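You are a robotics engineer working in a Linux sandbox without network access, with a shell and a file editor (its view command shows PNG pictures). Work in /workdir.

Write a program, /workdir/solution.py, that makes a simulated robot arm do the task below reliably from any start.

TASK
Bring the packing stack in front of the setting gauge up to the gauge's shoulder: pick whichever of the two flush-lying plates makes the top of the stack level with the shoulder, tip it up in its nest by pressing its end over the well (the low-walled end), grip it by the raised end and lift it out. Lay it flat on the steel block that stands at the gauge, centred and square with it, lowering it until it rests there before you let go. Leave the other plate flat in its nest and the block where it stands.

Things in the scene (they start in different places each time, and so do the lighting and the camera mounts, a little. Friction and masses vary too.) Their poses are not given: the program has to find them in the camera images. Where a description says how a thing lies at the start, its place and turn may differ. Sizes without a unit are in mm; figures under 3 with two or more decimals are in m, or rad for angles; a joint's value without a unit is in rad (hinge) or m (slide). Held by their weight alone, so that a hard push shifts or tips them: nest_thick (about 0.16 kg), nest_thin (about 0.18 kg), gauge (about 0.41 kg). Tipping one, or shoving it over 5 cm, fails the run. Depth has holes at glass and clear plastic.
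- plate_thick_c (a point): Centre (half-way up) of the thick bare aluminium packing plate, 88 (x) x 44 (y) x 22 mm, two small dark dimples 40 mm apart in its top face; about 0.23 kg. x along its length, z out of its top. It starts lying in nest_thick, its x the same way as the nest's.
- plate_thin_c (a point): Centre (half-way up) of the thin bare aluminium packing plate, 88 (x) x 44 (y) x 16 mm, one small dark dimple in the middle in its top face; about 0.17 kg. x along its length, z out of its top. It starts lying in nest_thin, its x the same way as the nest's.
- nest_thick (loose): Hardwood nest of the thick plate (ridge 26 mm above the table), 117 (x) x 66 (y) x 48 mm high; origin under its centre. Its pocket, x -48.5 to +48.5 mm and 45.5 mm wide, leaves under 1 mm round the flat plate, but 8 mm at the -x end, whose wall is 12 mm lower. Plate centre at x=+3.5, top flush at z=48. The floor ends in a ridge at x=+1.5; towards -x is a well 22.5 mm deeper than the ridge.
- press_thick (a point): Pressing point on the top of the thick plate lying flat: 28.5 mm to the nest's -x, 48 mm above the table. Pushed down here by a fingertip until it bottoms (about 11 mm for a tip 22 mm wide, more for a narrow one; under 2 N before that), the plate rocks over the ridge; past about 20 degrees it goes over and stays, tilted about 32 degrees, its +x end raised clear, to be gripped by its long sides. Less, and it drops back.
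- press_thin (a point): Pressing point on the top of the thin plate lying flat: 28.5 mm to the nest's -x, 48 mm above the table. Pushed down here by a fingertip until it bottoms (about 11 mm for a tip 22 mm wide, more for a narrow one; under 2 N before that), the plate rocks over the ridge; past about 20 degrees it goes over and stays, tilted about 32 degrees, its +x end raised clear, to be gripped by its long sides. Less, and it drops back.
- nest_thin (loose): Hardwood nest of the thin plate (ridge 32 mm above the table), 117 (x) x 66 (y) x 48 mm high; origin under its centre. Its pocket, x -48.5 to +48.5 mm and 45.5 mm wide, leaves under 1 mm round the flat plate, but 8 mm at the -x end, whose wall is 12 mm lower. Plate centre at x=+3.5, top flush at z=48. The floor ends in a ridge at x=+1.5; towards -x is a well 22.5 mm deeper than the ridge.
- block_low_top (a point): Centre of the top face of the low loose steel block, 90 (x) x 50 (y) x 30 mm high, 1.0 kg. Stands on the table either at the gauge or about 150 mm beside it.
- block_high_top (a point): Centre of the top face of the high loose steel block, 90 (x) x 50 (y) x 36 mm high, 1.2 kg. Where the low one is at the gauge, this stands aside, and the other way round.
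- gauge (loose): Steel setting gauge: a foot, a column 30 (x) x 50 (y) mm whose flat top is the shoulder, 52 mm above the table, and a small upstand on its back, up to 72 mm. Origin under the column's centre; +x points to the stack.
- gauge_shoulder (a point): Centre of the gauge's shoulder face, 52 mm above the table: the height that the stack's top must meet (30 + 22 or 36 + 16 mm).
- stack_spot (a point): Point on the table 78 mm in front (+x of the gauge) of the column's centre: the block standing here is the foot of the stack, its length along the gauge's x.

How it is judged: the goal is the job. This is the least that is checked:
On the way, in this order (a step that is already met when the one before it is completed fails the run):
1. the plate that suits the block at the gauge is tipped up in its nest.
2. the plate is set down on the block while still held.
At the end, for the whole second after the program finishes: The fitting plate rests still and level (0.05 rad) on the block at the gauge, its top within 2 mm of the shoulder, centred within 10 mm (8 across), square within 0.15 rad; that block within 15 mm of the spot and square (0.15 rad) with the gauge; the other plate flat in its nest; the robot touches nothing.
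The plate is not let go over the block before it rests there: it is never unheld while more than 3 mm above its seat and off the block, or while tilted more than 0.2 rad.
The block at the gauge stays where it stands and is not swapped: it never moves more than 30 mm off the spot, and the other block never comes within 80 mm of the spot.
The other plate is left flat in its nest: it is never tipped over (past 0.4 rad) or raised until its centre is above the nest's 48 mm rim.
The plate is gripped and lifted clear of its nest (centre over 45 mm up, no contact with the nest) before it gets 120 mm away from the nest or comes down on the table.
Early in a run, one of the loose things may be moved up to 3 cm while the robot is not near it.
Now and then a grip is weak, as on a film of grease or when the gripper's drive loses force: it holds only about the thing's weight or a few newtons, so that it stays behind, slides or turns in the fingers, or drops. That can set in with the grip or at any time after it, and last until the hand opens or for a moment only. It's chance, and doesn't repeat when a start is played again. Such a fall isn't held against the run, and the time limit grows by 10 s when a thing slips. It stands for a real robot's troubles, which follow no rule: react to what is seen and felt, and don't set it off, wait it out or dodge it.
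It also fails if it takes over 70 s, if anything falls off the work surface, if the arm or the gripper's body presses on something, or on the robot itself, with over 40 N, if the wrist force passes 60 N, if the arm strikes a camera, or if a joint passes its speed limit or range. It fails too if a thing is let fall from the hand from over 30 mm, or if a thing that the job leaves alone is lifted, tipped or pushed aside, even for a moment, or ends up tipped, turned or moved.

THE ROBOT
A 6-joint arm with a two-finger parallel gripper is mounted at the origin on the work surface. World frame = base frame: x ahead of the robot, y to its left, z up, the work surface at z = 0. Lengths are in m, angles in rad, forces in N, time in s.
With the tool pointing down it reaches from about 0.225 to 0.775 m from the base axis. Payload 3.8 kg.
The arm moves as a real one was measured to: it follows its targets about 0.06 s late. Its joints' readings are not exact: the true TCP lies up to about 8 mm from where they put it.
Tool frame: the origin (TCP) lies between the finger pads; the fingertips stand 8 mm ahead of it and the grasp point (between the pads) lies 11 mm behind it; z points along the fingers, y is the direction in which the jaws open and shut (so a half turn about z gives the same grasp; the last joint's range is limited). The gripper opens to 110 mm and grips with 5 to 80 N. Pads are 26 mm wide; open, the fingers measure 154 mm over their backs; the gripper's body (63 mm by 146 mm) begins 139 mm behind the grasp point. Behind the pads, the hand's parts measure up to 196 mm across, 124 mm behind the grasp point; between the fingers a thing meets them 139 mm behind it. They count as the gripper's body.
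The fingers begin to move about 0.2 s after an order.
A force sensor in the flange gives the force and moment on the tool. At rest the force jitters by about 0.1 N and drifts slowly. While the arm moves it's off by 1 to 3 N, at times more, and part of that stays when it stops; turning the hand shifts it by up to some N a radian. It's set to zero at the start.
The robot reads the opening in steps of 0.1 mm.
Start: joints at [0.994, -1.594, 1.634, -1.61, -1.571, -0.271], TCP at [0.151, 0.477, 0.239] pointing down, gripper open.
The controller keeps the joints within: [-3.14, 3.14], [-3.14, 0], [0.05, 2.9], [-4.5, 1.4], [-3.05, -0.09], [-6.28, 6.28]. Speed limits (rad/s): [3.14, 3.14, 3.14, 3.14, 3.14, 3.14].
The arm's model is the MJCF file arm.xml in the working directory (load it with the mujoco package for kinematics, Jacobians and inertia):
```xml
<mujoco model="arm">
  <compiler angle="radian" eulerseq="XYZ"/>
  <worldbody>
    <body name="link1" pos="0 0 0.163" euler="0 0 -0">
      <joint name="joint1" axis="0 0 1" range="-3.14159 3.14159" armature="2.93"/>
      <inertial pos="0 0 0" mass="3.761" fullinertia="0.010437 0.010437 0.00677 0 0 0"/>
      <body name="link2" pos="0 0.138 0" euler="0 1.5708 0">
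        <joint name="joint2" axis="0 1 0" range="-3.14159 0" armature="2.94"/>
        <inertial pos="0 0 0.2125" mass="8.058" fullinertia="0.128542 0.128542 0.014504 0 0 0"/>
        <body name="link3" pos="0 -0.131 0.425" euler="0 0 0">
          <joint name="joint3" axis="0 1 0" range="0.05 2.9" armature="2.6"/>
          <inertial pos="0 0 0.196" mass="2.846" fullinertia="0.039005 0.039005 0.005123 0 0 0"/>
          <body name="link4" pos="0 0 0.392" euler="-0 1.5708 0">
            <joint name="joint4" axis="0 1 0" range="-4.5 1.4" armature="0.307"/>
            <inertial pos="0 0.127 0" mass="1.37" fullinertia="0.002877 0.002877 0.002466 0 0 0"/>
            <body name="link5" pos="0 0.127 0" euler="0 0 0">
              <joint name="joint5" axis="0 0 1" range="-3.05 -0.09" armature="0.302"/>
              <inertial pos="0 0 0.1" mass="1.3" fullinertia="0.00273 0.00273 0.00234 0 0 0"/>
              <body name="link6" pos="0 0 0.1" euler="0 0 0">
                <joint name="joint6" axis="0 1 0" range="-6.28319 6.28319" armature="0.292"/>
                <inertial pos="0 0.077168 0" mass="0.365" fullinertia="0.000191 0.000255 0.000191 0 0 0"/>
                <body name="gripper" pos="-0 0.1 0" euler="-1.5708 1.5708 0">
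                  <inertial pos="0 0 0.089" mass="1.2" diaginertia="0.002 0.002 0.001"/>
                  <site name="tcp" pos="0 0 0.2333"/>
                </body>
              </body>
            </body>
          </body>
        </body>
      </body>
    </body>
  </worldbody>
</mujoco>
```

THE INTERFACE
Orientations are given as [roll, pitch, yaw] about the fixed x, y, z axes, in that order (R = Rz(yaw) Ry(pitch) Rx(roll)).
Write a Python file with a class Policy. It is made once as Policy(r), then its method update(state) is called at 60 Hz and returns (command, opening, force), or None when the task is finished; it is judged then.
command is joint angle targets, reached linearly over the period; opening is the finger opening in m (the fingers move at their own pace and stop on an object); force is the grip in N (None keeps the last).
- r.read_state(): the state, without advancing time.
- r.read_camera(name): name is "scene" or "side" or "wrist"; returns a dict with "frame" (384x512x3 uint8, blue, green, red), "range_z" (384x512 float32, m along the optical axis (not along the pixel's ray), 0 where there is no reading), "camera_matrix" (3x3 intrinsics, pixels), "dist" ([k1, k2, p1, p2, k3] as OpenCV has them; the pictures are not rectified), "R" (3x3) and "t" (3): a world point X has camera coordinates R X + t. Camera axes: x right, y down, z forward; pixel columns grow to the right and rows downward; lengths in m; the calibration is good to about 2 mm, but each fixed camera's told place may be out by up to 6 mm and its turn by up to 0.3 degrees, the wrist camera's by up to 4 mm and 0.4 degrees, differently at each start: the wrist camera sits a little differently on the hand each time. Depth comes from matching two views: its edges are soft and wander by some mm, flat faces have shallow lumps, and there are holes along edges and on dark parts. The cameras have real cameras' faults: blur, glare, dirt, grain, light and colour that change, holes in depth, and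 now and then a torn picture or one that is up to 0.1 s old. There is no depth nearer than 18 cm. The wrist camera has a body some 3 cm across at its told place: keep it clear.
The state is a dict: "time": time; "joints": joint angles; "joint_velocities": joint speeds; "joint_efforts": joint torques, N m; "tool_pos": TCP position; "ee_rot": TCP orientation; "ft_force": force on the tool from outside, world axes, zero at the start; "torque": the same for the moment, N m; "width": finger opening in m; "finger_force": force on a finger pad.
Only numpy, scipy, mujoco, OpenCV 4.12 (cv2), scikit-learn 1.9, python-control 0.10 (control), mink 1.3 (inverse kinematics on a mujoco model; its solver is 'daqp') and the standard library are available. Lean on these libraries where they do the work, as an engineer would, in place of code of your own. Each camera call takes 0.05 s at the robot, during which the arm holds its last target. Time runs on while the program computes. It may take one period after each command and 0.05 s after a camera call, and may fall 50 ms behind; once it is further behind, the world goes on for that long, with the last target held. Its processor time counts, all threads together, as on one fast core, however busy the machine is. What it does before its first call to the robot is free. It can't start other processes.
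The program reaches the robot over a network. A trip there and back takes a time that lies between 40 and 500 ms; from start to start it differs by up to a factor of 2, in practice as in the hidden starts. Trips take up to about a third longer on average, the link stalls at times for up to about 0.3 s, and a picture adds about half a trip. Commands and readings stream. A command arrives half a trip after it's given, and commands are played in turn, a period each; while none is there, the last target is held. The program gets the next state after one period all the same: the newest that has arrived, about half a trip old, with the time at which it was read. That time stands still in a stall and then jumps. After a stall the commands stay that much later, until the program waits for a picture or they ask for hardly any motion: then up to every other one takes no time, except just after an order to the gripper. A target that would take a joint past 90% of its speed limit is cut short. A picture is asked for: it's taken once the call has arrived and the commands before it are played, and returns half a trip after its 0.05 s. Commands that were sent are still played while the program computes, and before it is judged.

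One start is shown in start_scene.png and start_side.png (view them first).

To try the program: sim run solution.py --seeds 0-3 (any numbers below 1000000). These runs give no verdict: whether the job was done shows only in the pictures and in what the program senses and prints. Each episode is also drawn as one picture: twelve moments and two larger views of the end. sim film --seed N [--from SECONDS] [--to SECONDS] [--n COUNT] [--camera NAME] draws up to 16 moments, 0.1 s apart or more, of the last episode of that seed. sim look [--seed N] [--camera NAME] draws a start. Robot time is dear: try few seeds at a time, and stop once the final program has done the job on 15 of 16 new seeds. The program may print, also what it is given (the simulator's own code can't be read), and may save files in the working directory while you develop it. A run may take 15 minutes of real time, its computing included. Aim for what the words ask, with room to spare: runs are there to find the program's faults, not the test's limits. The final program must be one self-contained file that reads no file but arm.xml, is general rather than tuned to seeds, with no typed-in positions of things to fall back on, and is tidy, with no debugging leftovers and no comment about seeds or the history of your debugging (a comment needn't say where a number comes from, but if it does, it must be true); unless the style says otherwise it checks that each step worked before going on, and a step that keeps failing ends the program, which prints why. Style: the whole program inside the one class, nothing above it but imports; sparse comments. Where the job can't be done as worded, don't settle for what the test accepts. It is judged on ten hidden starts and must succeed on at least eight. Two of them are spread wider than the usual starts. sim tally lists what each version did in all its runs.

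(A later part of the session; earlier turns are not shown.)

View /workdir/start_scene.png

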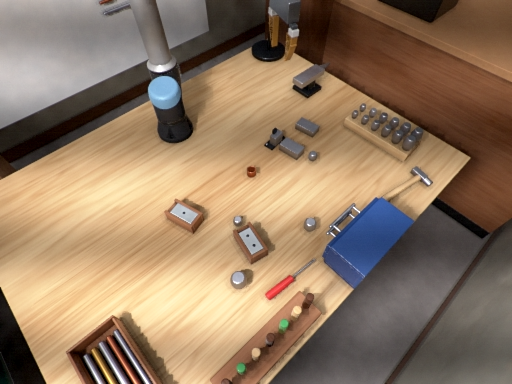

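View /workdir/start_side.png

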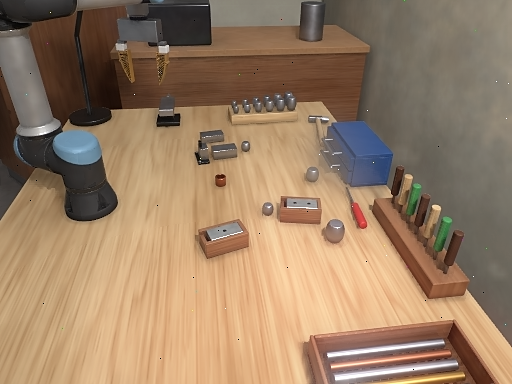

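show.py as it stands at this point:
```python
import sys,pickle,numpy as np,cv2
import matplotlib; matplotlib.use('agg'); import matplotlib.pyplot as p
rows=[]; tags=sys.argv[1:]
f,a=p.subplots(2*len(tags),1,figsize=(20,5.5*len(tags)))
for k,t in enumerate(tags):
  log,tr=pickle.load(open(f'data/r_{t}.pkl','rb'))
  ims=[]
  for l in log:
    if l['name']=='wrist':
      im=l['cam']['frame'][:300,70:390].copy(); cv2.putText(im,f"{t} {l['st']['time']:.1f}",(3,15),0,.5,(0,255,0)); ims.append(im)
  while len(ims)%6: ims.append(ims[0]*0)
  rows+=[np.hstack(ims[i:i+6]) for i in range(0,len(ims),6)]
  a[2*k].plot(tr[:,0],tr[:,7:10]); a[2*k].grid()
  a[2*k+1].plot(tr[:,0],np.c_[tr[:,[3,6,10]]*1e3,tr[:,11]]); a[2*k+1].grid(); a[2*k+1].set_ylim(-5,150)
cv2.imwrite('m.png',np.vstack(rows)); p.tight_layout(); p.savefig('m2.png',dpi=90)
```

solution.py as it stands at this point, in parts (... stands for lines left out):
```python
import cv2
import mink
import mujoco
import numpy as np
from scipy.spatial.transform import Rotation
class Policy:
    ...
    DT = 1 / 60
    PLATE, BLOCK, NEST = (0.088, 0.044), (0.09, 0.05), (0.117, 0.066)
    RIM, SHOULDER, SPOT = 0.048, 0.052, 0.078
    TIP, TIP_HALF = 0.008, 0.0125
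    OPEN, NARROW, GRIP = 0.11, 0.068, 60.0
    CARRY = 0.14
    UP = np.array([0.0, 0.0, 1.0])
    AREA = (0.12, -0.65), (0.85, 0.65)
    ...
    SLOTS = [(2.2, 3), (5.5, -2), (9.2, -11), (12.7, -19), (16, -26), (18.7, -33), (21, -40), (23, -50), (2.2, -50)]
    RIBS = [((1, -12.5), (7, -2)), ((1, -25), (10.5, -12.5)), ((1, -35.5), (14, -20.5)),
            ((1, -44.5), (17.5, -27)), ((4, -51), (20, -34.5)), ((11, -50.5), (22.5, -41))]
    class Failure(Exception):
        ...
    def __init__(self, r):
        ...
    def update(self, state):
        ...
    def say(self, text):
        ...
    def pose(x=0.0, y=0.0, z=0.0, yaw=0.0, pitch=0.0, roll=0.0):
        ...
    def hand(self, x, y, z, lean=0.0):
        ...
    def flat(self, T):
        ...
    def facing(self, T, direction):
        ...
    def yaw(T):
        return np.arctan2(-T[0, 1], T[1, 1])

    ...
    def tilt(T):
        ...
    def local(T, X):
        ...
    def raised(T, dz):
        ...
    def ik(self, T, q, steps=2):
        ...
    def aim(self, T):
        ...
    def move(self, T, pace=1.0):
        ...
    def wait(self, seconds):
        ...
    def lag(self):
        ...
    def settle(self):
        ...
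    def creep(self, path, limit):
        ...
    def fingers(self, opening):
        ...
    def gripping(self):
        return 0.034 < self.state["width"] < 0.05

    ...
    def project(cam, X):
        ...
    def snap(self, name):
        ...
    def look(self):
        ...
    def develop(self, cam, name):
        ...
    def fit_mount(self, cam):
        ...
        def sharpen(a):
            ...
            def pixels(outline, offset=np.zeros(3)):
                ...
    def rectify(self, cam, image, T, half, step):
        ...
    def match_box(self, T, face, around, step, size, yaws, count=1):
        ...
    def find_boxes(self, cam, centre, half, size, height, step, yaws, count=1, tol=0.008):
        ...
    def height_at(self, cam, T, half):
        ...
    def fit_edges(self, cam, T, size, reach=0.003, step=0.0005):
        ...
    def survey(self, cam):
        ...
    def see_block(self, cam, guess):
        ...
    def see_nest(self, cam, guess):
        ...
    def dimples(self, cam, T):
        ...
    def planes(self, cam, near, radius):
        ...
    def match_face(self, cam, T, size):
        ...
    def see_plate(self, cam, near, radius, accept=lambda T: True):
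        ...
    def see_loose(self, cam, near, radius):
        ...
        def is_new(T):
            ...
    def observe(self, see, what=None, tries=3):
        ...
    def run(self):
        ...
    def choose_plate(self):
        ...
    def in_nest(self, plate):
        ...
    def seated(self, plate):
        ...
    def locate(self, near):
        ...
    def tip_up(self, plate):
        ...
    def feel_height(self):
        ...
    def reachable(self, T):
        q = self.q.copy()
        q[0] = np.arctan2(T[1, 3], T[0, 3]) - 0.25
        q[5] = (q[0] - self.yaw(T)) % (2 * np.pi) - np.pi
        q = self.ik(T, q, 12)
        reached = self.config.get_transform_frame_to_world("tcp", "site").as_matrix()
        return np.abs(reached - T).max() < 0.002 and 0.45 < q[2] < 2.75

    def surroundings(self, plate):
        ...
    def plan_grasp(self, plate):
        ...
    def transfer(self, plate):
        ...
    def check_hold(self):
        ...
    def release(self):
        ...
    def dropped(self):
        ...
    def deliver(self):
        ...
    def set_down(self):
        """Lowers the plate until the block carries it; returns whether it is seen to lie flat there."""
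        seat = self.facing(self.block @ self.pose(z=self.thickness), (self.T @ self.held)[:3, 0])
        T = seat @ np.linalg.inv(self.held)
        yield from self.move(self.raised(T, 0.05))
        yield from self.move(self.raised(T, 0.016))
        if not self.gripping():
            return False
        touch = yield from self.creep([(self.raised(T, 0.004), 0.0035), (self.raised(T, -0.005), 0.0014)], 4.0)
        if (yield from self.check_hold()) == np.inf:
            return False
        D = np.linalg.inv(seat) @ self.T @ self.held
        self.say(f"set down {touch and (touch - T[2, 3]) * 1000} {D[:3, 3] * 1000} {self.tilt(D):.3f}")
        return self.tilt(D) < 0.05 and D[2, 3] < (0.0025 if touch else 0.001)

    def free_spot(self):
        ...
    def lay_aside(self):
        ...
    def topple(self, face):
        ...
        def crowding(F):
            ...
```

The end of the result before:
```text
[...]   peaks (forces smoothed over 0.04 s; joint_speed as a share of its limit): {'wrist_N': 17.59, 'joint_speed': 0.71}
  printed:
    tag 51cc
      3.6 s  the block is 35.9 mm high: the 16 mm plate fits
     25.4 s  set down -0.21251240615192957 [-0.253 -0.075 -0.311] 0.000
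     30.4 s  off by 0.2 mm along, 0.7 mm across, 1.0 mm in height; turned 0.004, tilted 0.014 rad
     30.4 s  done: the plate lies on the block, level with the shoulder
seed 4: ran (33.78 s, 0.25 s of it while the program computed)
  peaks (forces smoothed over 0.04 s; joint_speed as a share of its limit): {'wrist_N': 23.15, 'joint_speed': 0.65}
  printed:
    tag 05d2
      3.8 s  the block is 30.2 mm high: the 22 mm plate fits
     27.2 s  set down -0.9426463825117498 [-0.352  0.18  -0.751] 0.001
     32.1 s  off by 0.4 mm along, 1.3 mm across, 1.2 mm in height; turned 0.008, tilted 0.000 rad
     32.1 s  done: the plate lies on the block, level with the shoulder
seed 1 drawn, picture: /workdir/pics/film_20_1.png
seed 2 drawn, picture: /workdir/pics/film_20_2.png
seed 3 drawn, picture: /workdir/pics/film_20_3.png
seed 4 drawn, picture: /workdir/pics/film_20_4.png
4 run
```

```bash
cd /workdir; python show.py 1b51 05d2
```

View /workdir/m.png

View /workdir/m2.png

View /workdir/pics/film_20_2.png

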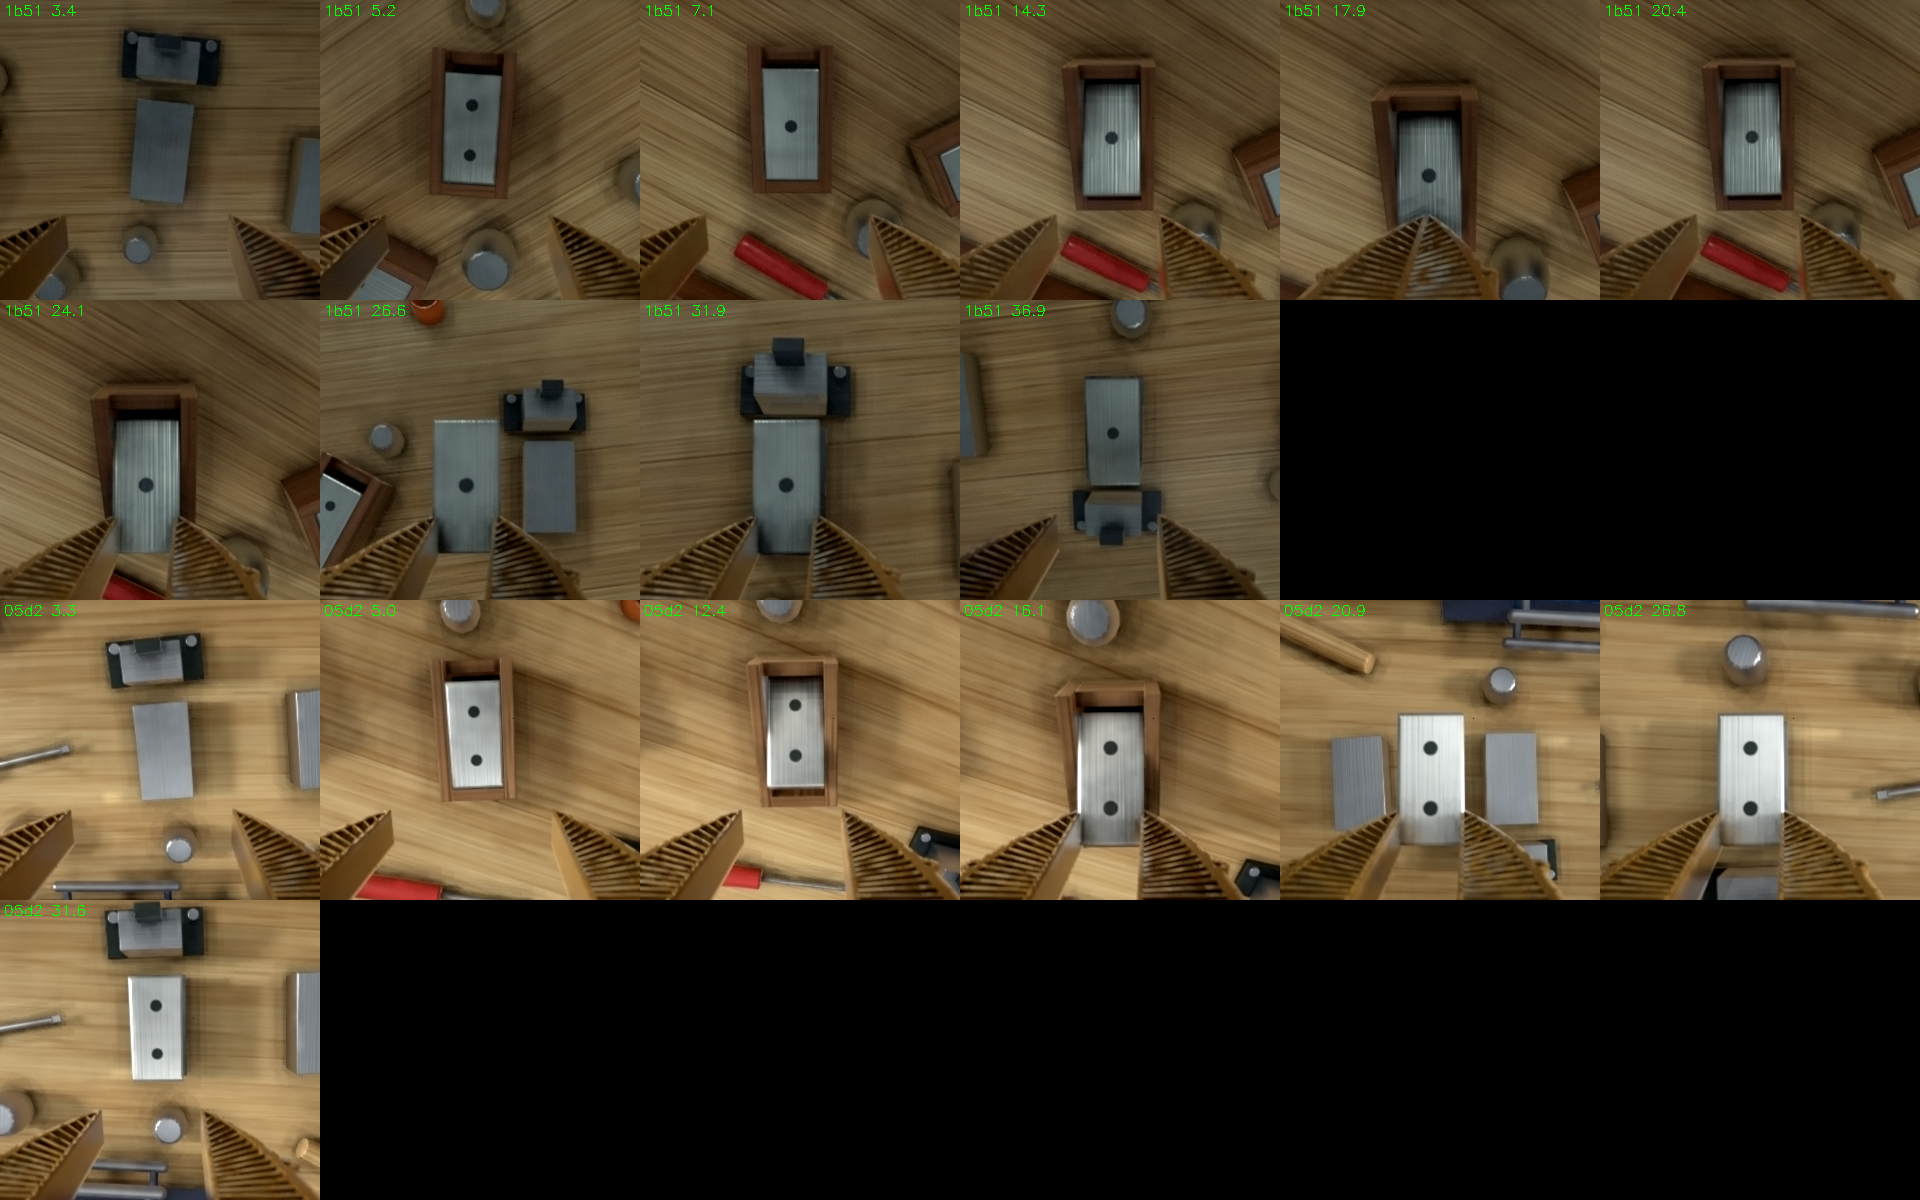

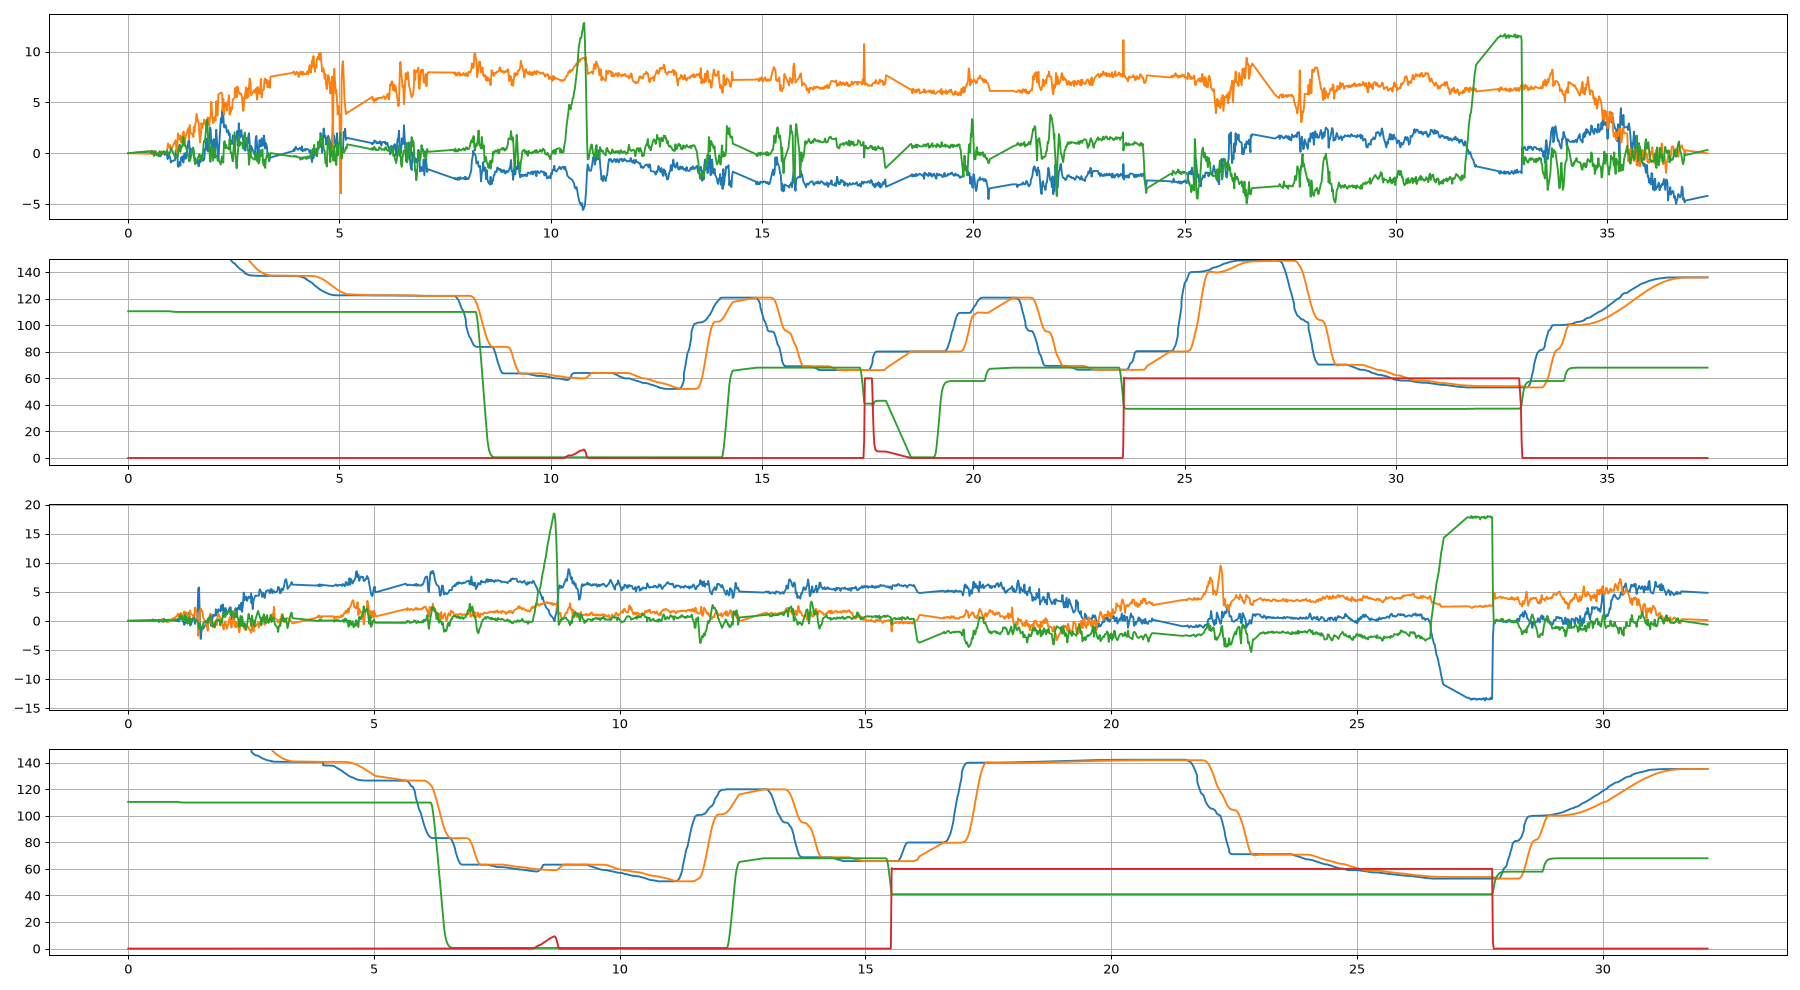

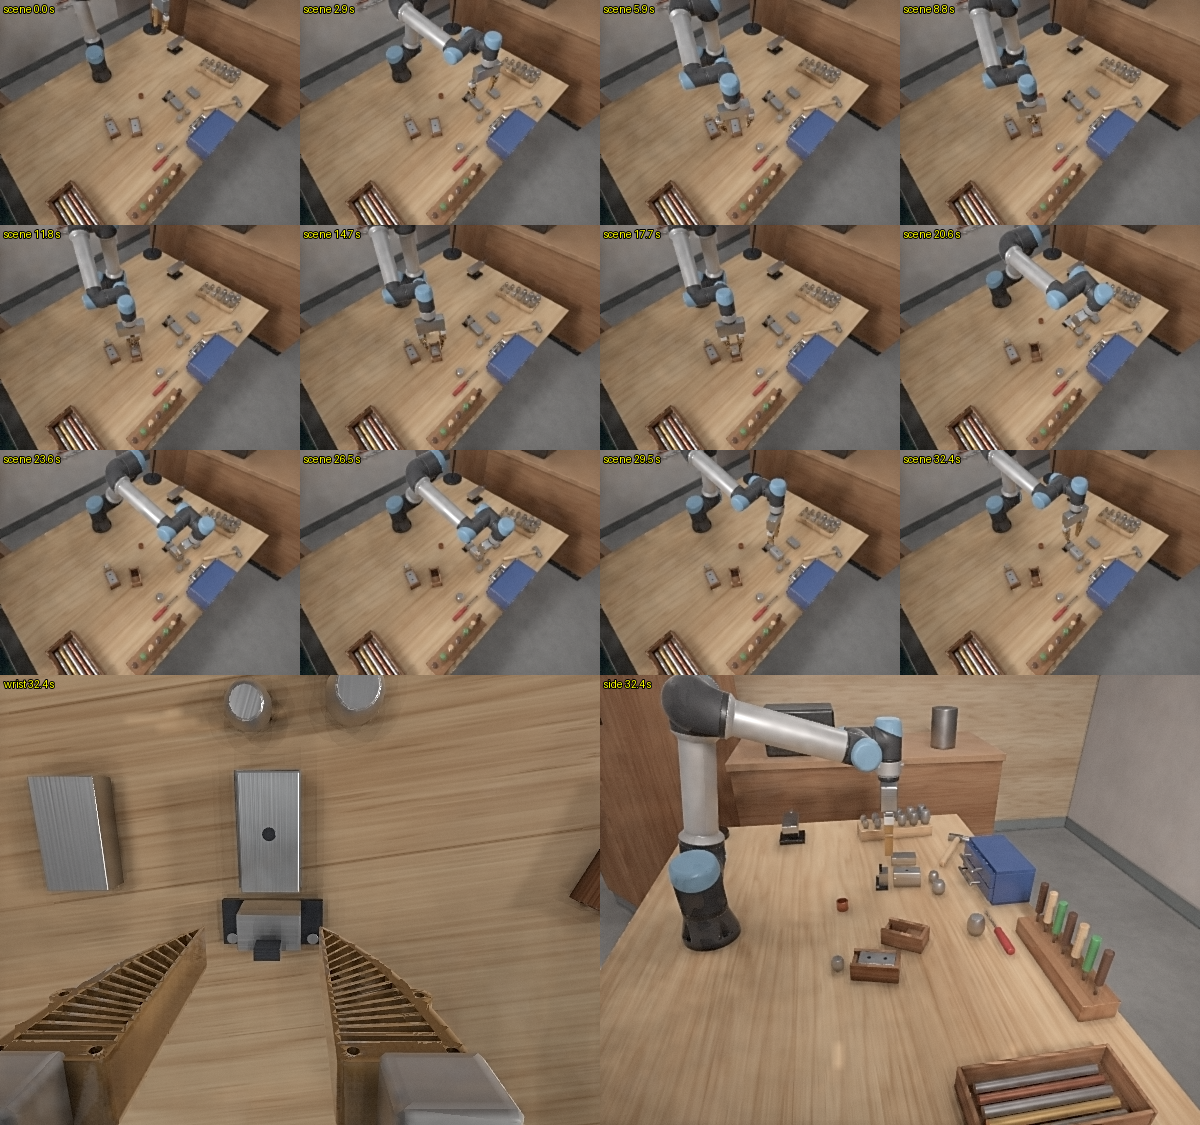

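```bash
cd /workdir; python - <<'E'
import pickle,numpy as np
np.set_printoptions(precision=1,suppress=True,linewidth=200)
for t in '9e85 1b51 8da3 51cc 05d2 97d6'.split():
  log,tr=pickle.load(open(f'data/r_{t}.pkl','rb'))
  ii=np.where((tr[1:,11]>30)&(tr[:-1,11]<=30))[0]
  for i in ii:
    print(t,tr[i,0],'tcp z',tr[i,3]*1e3); print(' w',tr[i-2:i+24,10]*1e3); print(' f',tr[i-2:i+24,11]); print(' z',tr[i-2:i+24,6]*1e3)
E
```

```text
9e85 17.4917 tcp z 65.4375941463794
 w [53.8 48.1 42.1 40.8 40.8 40.8 40.8 40.8 40.8 40.8 40.8 40.8 40.8 40.8 40.8 38.6 38.8 41.5 41.6 41.7 41.7 41.7 41.7 41.7 41.7 41.7]
 f [ 0.   0.  12.4 59.9 59.9 59.9 59.9 59.9 59.9 59.9 59.9 59.9 59.9 59.9 59.9 61.6 33.6 14.1 12.9 12.3 12.1 11.9 11.8 11.8 11.8 11.8]
 z [65.5 65.5 65.4 65.4 65.4 65.4 65.4 65.4 65.4 65.4 65.4 65.4 65.4 65.4 65.4 65.4 65.4 65.4 65.4 65.4 65.4 65.4 65.4 65.4 65.4 65.4]
1b51 17.4167 tcp z 66.20265904467036
 w [53.8 48.1 42.1 41.  41.  41.  41.  41.  41.  41.  41.  41.  41.  41.  38.9 38.9 39.3 40.8 42.  42.6 42.8 43.  43.1 43.1 43.1 43.1]
 f [ 0.   0.  13.7 60.  60.  60.  60.  60.  60.  60.  60.  60.  60.  60.  45.  45.  33.6 18.6 10.1  7.   5.9  5.4  5.   4.9  4.9  4.9]
 z [66.2 66.2 66.2 66.2 66.2 66.2 66.2 66.2 66.2 66.2 66.2 66.2 66.2 66.2 66.2 66.2 66.2 66.2 66.2 66.2 66.2 66.2 66.2 66.2 66.2 66.1]
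1b51 23.55 tcp z 66.4565478309864
 w [42.1 42.1 42.1 38.3 37.5 37.2 37.  37.  37.  37.  37.  37.  37.  37.  37.  37.  37.  37.  37.  37.  37.  37.  37.  37.  37.  37. ]
 f [13.  13.  13.  60.5 60.1 60.  60.  60.  60.  60.  60.  60.  60.  60.  60.  60.  60.  60.  60.  60.  60.  60.  60.  60.  60.  60. ]
 z [66.5 66.5 66.5 66.4 66.4 66.4 66.4 66.4 66.4 66.4 66.4 66.4 66.4 66.4 66.4 66.4 66.4 66.4 66.4 66.4 66.4 66.4 66.4 66.4 66.4 66.4]
8da3 16.4417 tcp z 65.53491025265006
 w [45.1 45.1 45.1 41.  41.  41.  41.  41.  41.  41.  41.  41.  41.  41.  41.  41.  41.  41.  41.  41.  41.  41.  41.  41.  41.  41. ]
 f [ 0.   0.   0.  60.6 60.  60.  60.  60.  60.  60.  60.  60.  60.  60.  60.  60.  60.  60.  60.  60.  60.  60.  60.  60.  60.  60. ]
 z [65.5 65.5 65.5 65.5 65.5 65.5 65.5 65.5 65.5 65.5 65.5 65.6 65.5 65.5 65.5 65.5 65.5 65.5 65.5 65.5 65.5 65.5 65.5 65.5 65.5 65.5]
51cc 16.2833 tcp z 65.48809707727744
 w [63.3 58.8 45.1 40.8 40.8 40.8 40.8 40.8 40.8 40.8 40.8 40.8 40.8 40.8 40.8 40.8 40.8 40.8 40.8 40.8 40.8 40.8 40.8 40.8 40.8 40.8]
 f [ 0.   0.   0.  60.8 60.  60.  60.  60.  60.  60.  60.  60.  60.  60.  60.  60.  60.  60.  60.  60.  60.  60.  60.  60.  60.  60. ]
 z [65.5 65.5 65.5 65.5 65.5 65.5 65.5 65.5 65.5 65.5 65.5 65.5 65.5 65.5 65.5 65.5 65.5 65.5 65.5 65.5 65.5 65.5 65.5 65.5 65.5 65.5]
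05d2 15.5167 tcp z 65.90369794367273
 w [56.4 51.  45.1 41.  41.  41.  41.  41.  41.  41.  41.  41.  41.  41.  41.  41.  41.  41.  41.  41.  41.  41.  41.  41.  41.  41. ]
 f [ 0.   0.   0.  60.7 60.  60.  60.  60.  60.  60.  60.  60.  60.  60.  60.  60.  60.  60.  60.  60.  60.  60.  60.  60.  60.  60. ]
 z [65.9 65.9 65.9 65.9 65.9 65.9 65.9 65.9 65.9 65.9 65.9 65.9 65.9 65.9 65.9 65.9 65.9 65.9 65.9 65.9 65.9 65.9 65.9 65.9 65.9 65.9]
97d6 17.5917 tcp z 64.8433862188662
 w [58.8 53.8 48.1 41.1 41.1 41.1 41.1 41.1 41.1 41.1 41.1 41.1 41.1 41.1 41.1 41.1 41.1 41.1 41.1 41.1 41.1 41.1 41.1 41.1 41.1 41.1]
 f [ 0.  0.  0. 60. 60. 60. 60. 60. 60. 60. 60. 60. 60. 60. 60. 60. 60. 60. 60. 60. 60. 60. 60. 60. 60. 60.]
 z [64.8 64.8 64.9 64.8 64.8 64.8 64.8 64.8 64.8 64.8 64.8 64.8 64.8 64.8 64.8 64.8 64.8 64.8 64.8 64.8 64.8 64.8 64.8 64.8 64.8 64.8]
```

```bash
cd /workdir; cat > ed.py <<'E'
s=open('solution.py').read()
def rep(a,b):
    global s
    assert s.count(a)==1,(s.count(a),a)
    s=s.replace(a,b)
def cut(a,b,new):
    global s
    i=s.index(a); j=s.index(b,i) if b else len(s)
    s=s[:i]+new+s[j:]
def save(): open('solution.py','w').write(s)
E
python - <<'E'
from ed import *
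rep('''        return np.arctan2(-T[0, 1], T[1, 1])''','''        x, y = T[:2, 1] * (1 if T[2, 2] >= 0 else -1)
        return np.arctan2(-x, y)''')
rep("0.034 < self.state","0.028 < self.state")
rep('''        if (yield from self.check_hold()) == np.inf:
            return False
''','''        if touch:
            yield from self.move(self.raised(self.T, 0.6 * (touch - self.T[2, 3])))
        if (yield from self.check_hold()) == np.inf:
            return False
''')
rep("q[5] = (q[0] - self.yaw(T)) % (2 * np.pi) - np.pi","q[5] = (q[0] - self.yaw(T)) % (2 * np.pi) - np.pi")
save()
E
cat solution.py tail.py > dev.py; sim run dev.py --seeds 5-10 | grep -v drawn
```

```text
seed 5: ran (29.71 s, 0.47 s of it while the program computed)
  peaks (forces smoothed over 0.04 s; joint_speed as a share of its limit): {'wrist_N': 18.0, 'joint_speed': 0.65}
  printed:
    tag 4d7f
      3.7 s  the block is 30.2 mm high: the 22 mm plate fits
     25.4 s  set down -0.3121104513239964 [ 0.293 -0.123 -0.096] 0.002
     28.1 s  off by 0.4 mm along, 0.6 mm across, 0.3 mm in height; turned 0.002, tilted 0.007 rad
     28.1 s  done: the plate lies on the block, level with the shoulder
seed 6: ran (28.84 s, 0.68 s of it while the program computed)
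  peaks (forces smoothed over 0.04 s; joint_speed as a share of its limit): {'wrist_N': 18.29, 'joint_speed': 0.65}
  printed:
    tag 8c72
      3.8 s  the block is 35.9 mm high: the 16 mm plate fits
     25.0 s  set down -0.3754415958265103 [-0.261  0.26  -0.263] 0.002
     27.4 s  off by 0.5 mm along, 0.6 mm across, 0.4 mm in height; turned 0.002, tilted 0.008 rad
     27.4 s  done: the plate lies on the block, level with the shoulder
seed 7: ran (29.93 s, 0.47 s of it while the program computed)
  peaks (forces smoothed over 0.04 s; joint_speed as a share of its limit): {'wrist_N': 15.44, 'joint_speed': 0.65}
  printed:
    tag c588
      3.8 s  the block is 29.9 mm high: the 22 mm plate fits
     25.9 s  set down -0.8153586291546264 [-0.13   0.155 -0.671] 0.002
     28.4 s  off by 0.5 mm along, 0.7 mm across, 0.0 mm in height; turned 0.005, tilted 0.009 rad
     28.4 s  done: the plate lies on the block, level with the shoulder
seed 8: ran (30.56 s, 0.6 s of it while the program computed)
  peaks (forces smoothed over 0.04 s; joint_speed as a share of its limit): {'wrist_N': 17.79, 'joint_speed': 0.65}
  printed:
    tag 84e3
      4.2 s  the block is 30.0 mm high: the 22 mm plate fits
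     26.1 s  set down -0.9597678234130325 [-0.456 -0.051 -0.72 ] 0.001
     28.9 s  off by 0.2 mm along, 0.1 mm across, 0.0 mm in height; turned 0.001, tilted 0.003 rad
     28.9 s  done: the plate lies on the block, level with the shoulder
seed 9: ran (29.89 s, 0.13 s of it while the program computed)
  peaks (forces smoothed over 0.04 s; joint_speed as a share of its limit): {'wrist_N': 15.31, 'joint_speed': 0.65}
  printed:
    tag 87f0
      3.6 s  the block is 36.0 mm high: the 16 mm plate fits
     25.8 s  set down -0.4222092797198512 [-0.09  -0.143 -0.309] 0.002
     28.3 s  off by 0.2 mm along, 0.9 mm across, 0.2 mm in height; turned 0.002, tilted 0.002 rad
     28.3 s  done: the plate lies on the block, level with the shoulder
seed 10: ran (27.69 s, 0.2 s of it while the program computed)
  peaks (forces smoothed over 0.04 s; joint_speed as a share of its limit): {'wrist_N': 15.37, 'joint_speed': 0.65}
  printed:
    tag 0294
      3.7 s  the block is 30.0 mm high: the 22 mm plate fits
     23.6 s  set down -0.7314372423456659 [ 0.074  0.301 -0.499] 0.003
     26.1 s  off by 0.6 mm along, 0.9 mm across, 0.2 mm in height; turned 0.006, tilted 0.010 rad
     26.1 s  done: the plate lies on the block, level with the shoulder
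6 run
```

```bash
cd /workdir; cat > inj.py <<'E'
    n=None; fired=False
    def hook(s,out):
        q,o,f=out
        near=hasattr(s,'nest') and np.linalg.norm((s.T-s.nest)[:2,3]); nb=hasattr(s,'block') and np.linalg.norm((s.T-s.block)[:2,3])
        if s.n is None and s.held is not None and eval(WHEN): s.n=0; s.say('INJECT')
        if s.n is not None and not s.fired:
            s.n+=1
            if o>0.01 or s.n>DUR*60: s.fired=True
            else: return q,(W if s.n<DROP*60 else 0.05),5.0
        return out
E
mk(){ (cat solution.py tail.py inj.py; echo "WHEN='$2'; W=$3; DUR=$4; DROP=$5") > dev_$1.py; }
declare -f mk > mk.sh
mk A "near>0.08" 0.0439 0.8 0.15; mk C "near>0.05" 0.0438 99 99; mk D "s.T[2,3]>0.11" 0.0439 0.8 0.1;  mk E "nb<0.04 and s.T[2,3]<0.1" 0.0439 0.8 0.1
for m in A:11 C:12 D:13 E:14; do sim run dev_${m%:*}.py --seeds ${m#*:} ; done
```

```text
seed 11: ran (36.73 s, 0.2 s of it while the program computed)
  peaks (forces smoothed over 0.04 s; joint_speed as a share of its limit): {'wrist_N': 25.29, 'joint_speed': 0.66}
  printed:
    tag 0a09
      3.7 s  the block is 36.1 mm high: the 16 mm plate fits
     16.8 s  INJECT
     18.1 s  the plate has slipped out of the hand
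     32.5 s  set down 0.31898113787132837 [ 0.102 -0.076  0.403] 0.005
     35.1 s  off by 0.9 mm along, 1.0 mm across, 0.3 mm in height; turned 0.007, tilted 0.003 rad
     35.1 s  done: the plate lies on the block, level with the shoulder
seed 11 drawn, picture: /workdir/pics/film_27_11.png
1 run
seed 12: ran (50.7 s, 0.28 s of it while the program computed)
  peaks (forces smoothed over 0.04 s; joint_speed as a share of its limit): {'wrist_N': 22.5, 'joint_speed': 0.64}
  printed:
    tag 833d
      3.6 s  the block is 35.8 mm high: the 16 mm plate fits
     19.1 s  INJECT
     21.7 s  laying the plate on the table to grip it afresh
     46.5 s  set down -0.6653623840592524 [-0.401  0.228 -0.573] 0.004
     49.1 s  off by 0.1 mm along, 1.2 mm across, 0.1 mm in height; turned 0.039, tilted 0.005 rad
     49.1 s  done: the plate lies on the block, level with the shoulder
seed 12 drawn, picture: /workdir/pics/film_28_12.png
1 run
seed 13: ran (63.37 s, 0.38 s of it while the program computed)
  peaks (forces smoothed over 0.04 s; joint_speed as a share of its limit): {'wrist_N': 32.9, 'joint_speed': 0.66}
  printed:
    tag 6d02
      3.8 s  the block is 30.0 mm high: the 22 mm plate fits
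     17.9 s  INJECT
     20.0 s  the plate has slipped out of the hand
     24.8 s  the plate stands on edge: pushing it over
     61.8 s  giving up: the plate is still not on the block after repeated tries
seed 13 drawn, picture: /workdir/pics/film_29_13.png
1 run
seed 14: ran (41.93 s, 0.4 s of it while the program computed)
  peaks (forces smoothed over 0.04 s; joint_speed as a share of its limit): {'wrist_N': 18.92, 'joint_speed': 0.65}
  printed:
    tag 9a5f
      3.9 s  the block is 30.0 mm high: the 22 mm plate fits
     20.5 s  INJECT
     23.5 s  the plate does not rest flat on the block
     23.5 s  the plate has slipped out of the hand
     37.6 s  set down -0.37615876399534065 [-0.114  0.21  -0.119] 0.003
     40.3 s  off by 0.5 mm along, 1.5 mm across, 0.0 mm in height; turned 0.026, tilted 0.007 rad
     40.3 s  done: the plate lies on the block, level with the shoulder
seed 14 drawn, picture: /workdir/pics/film_30_14.png
1 run
```

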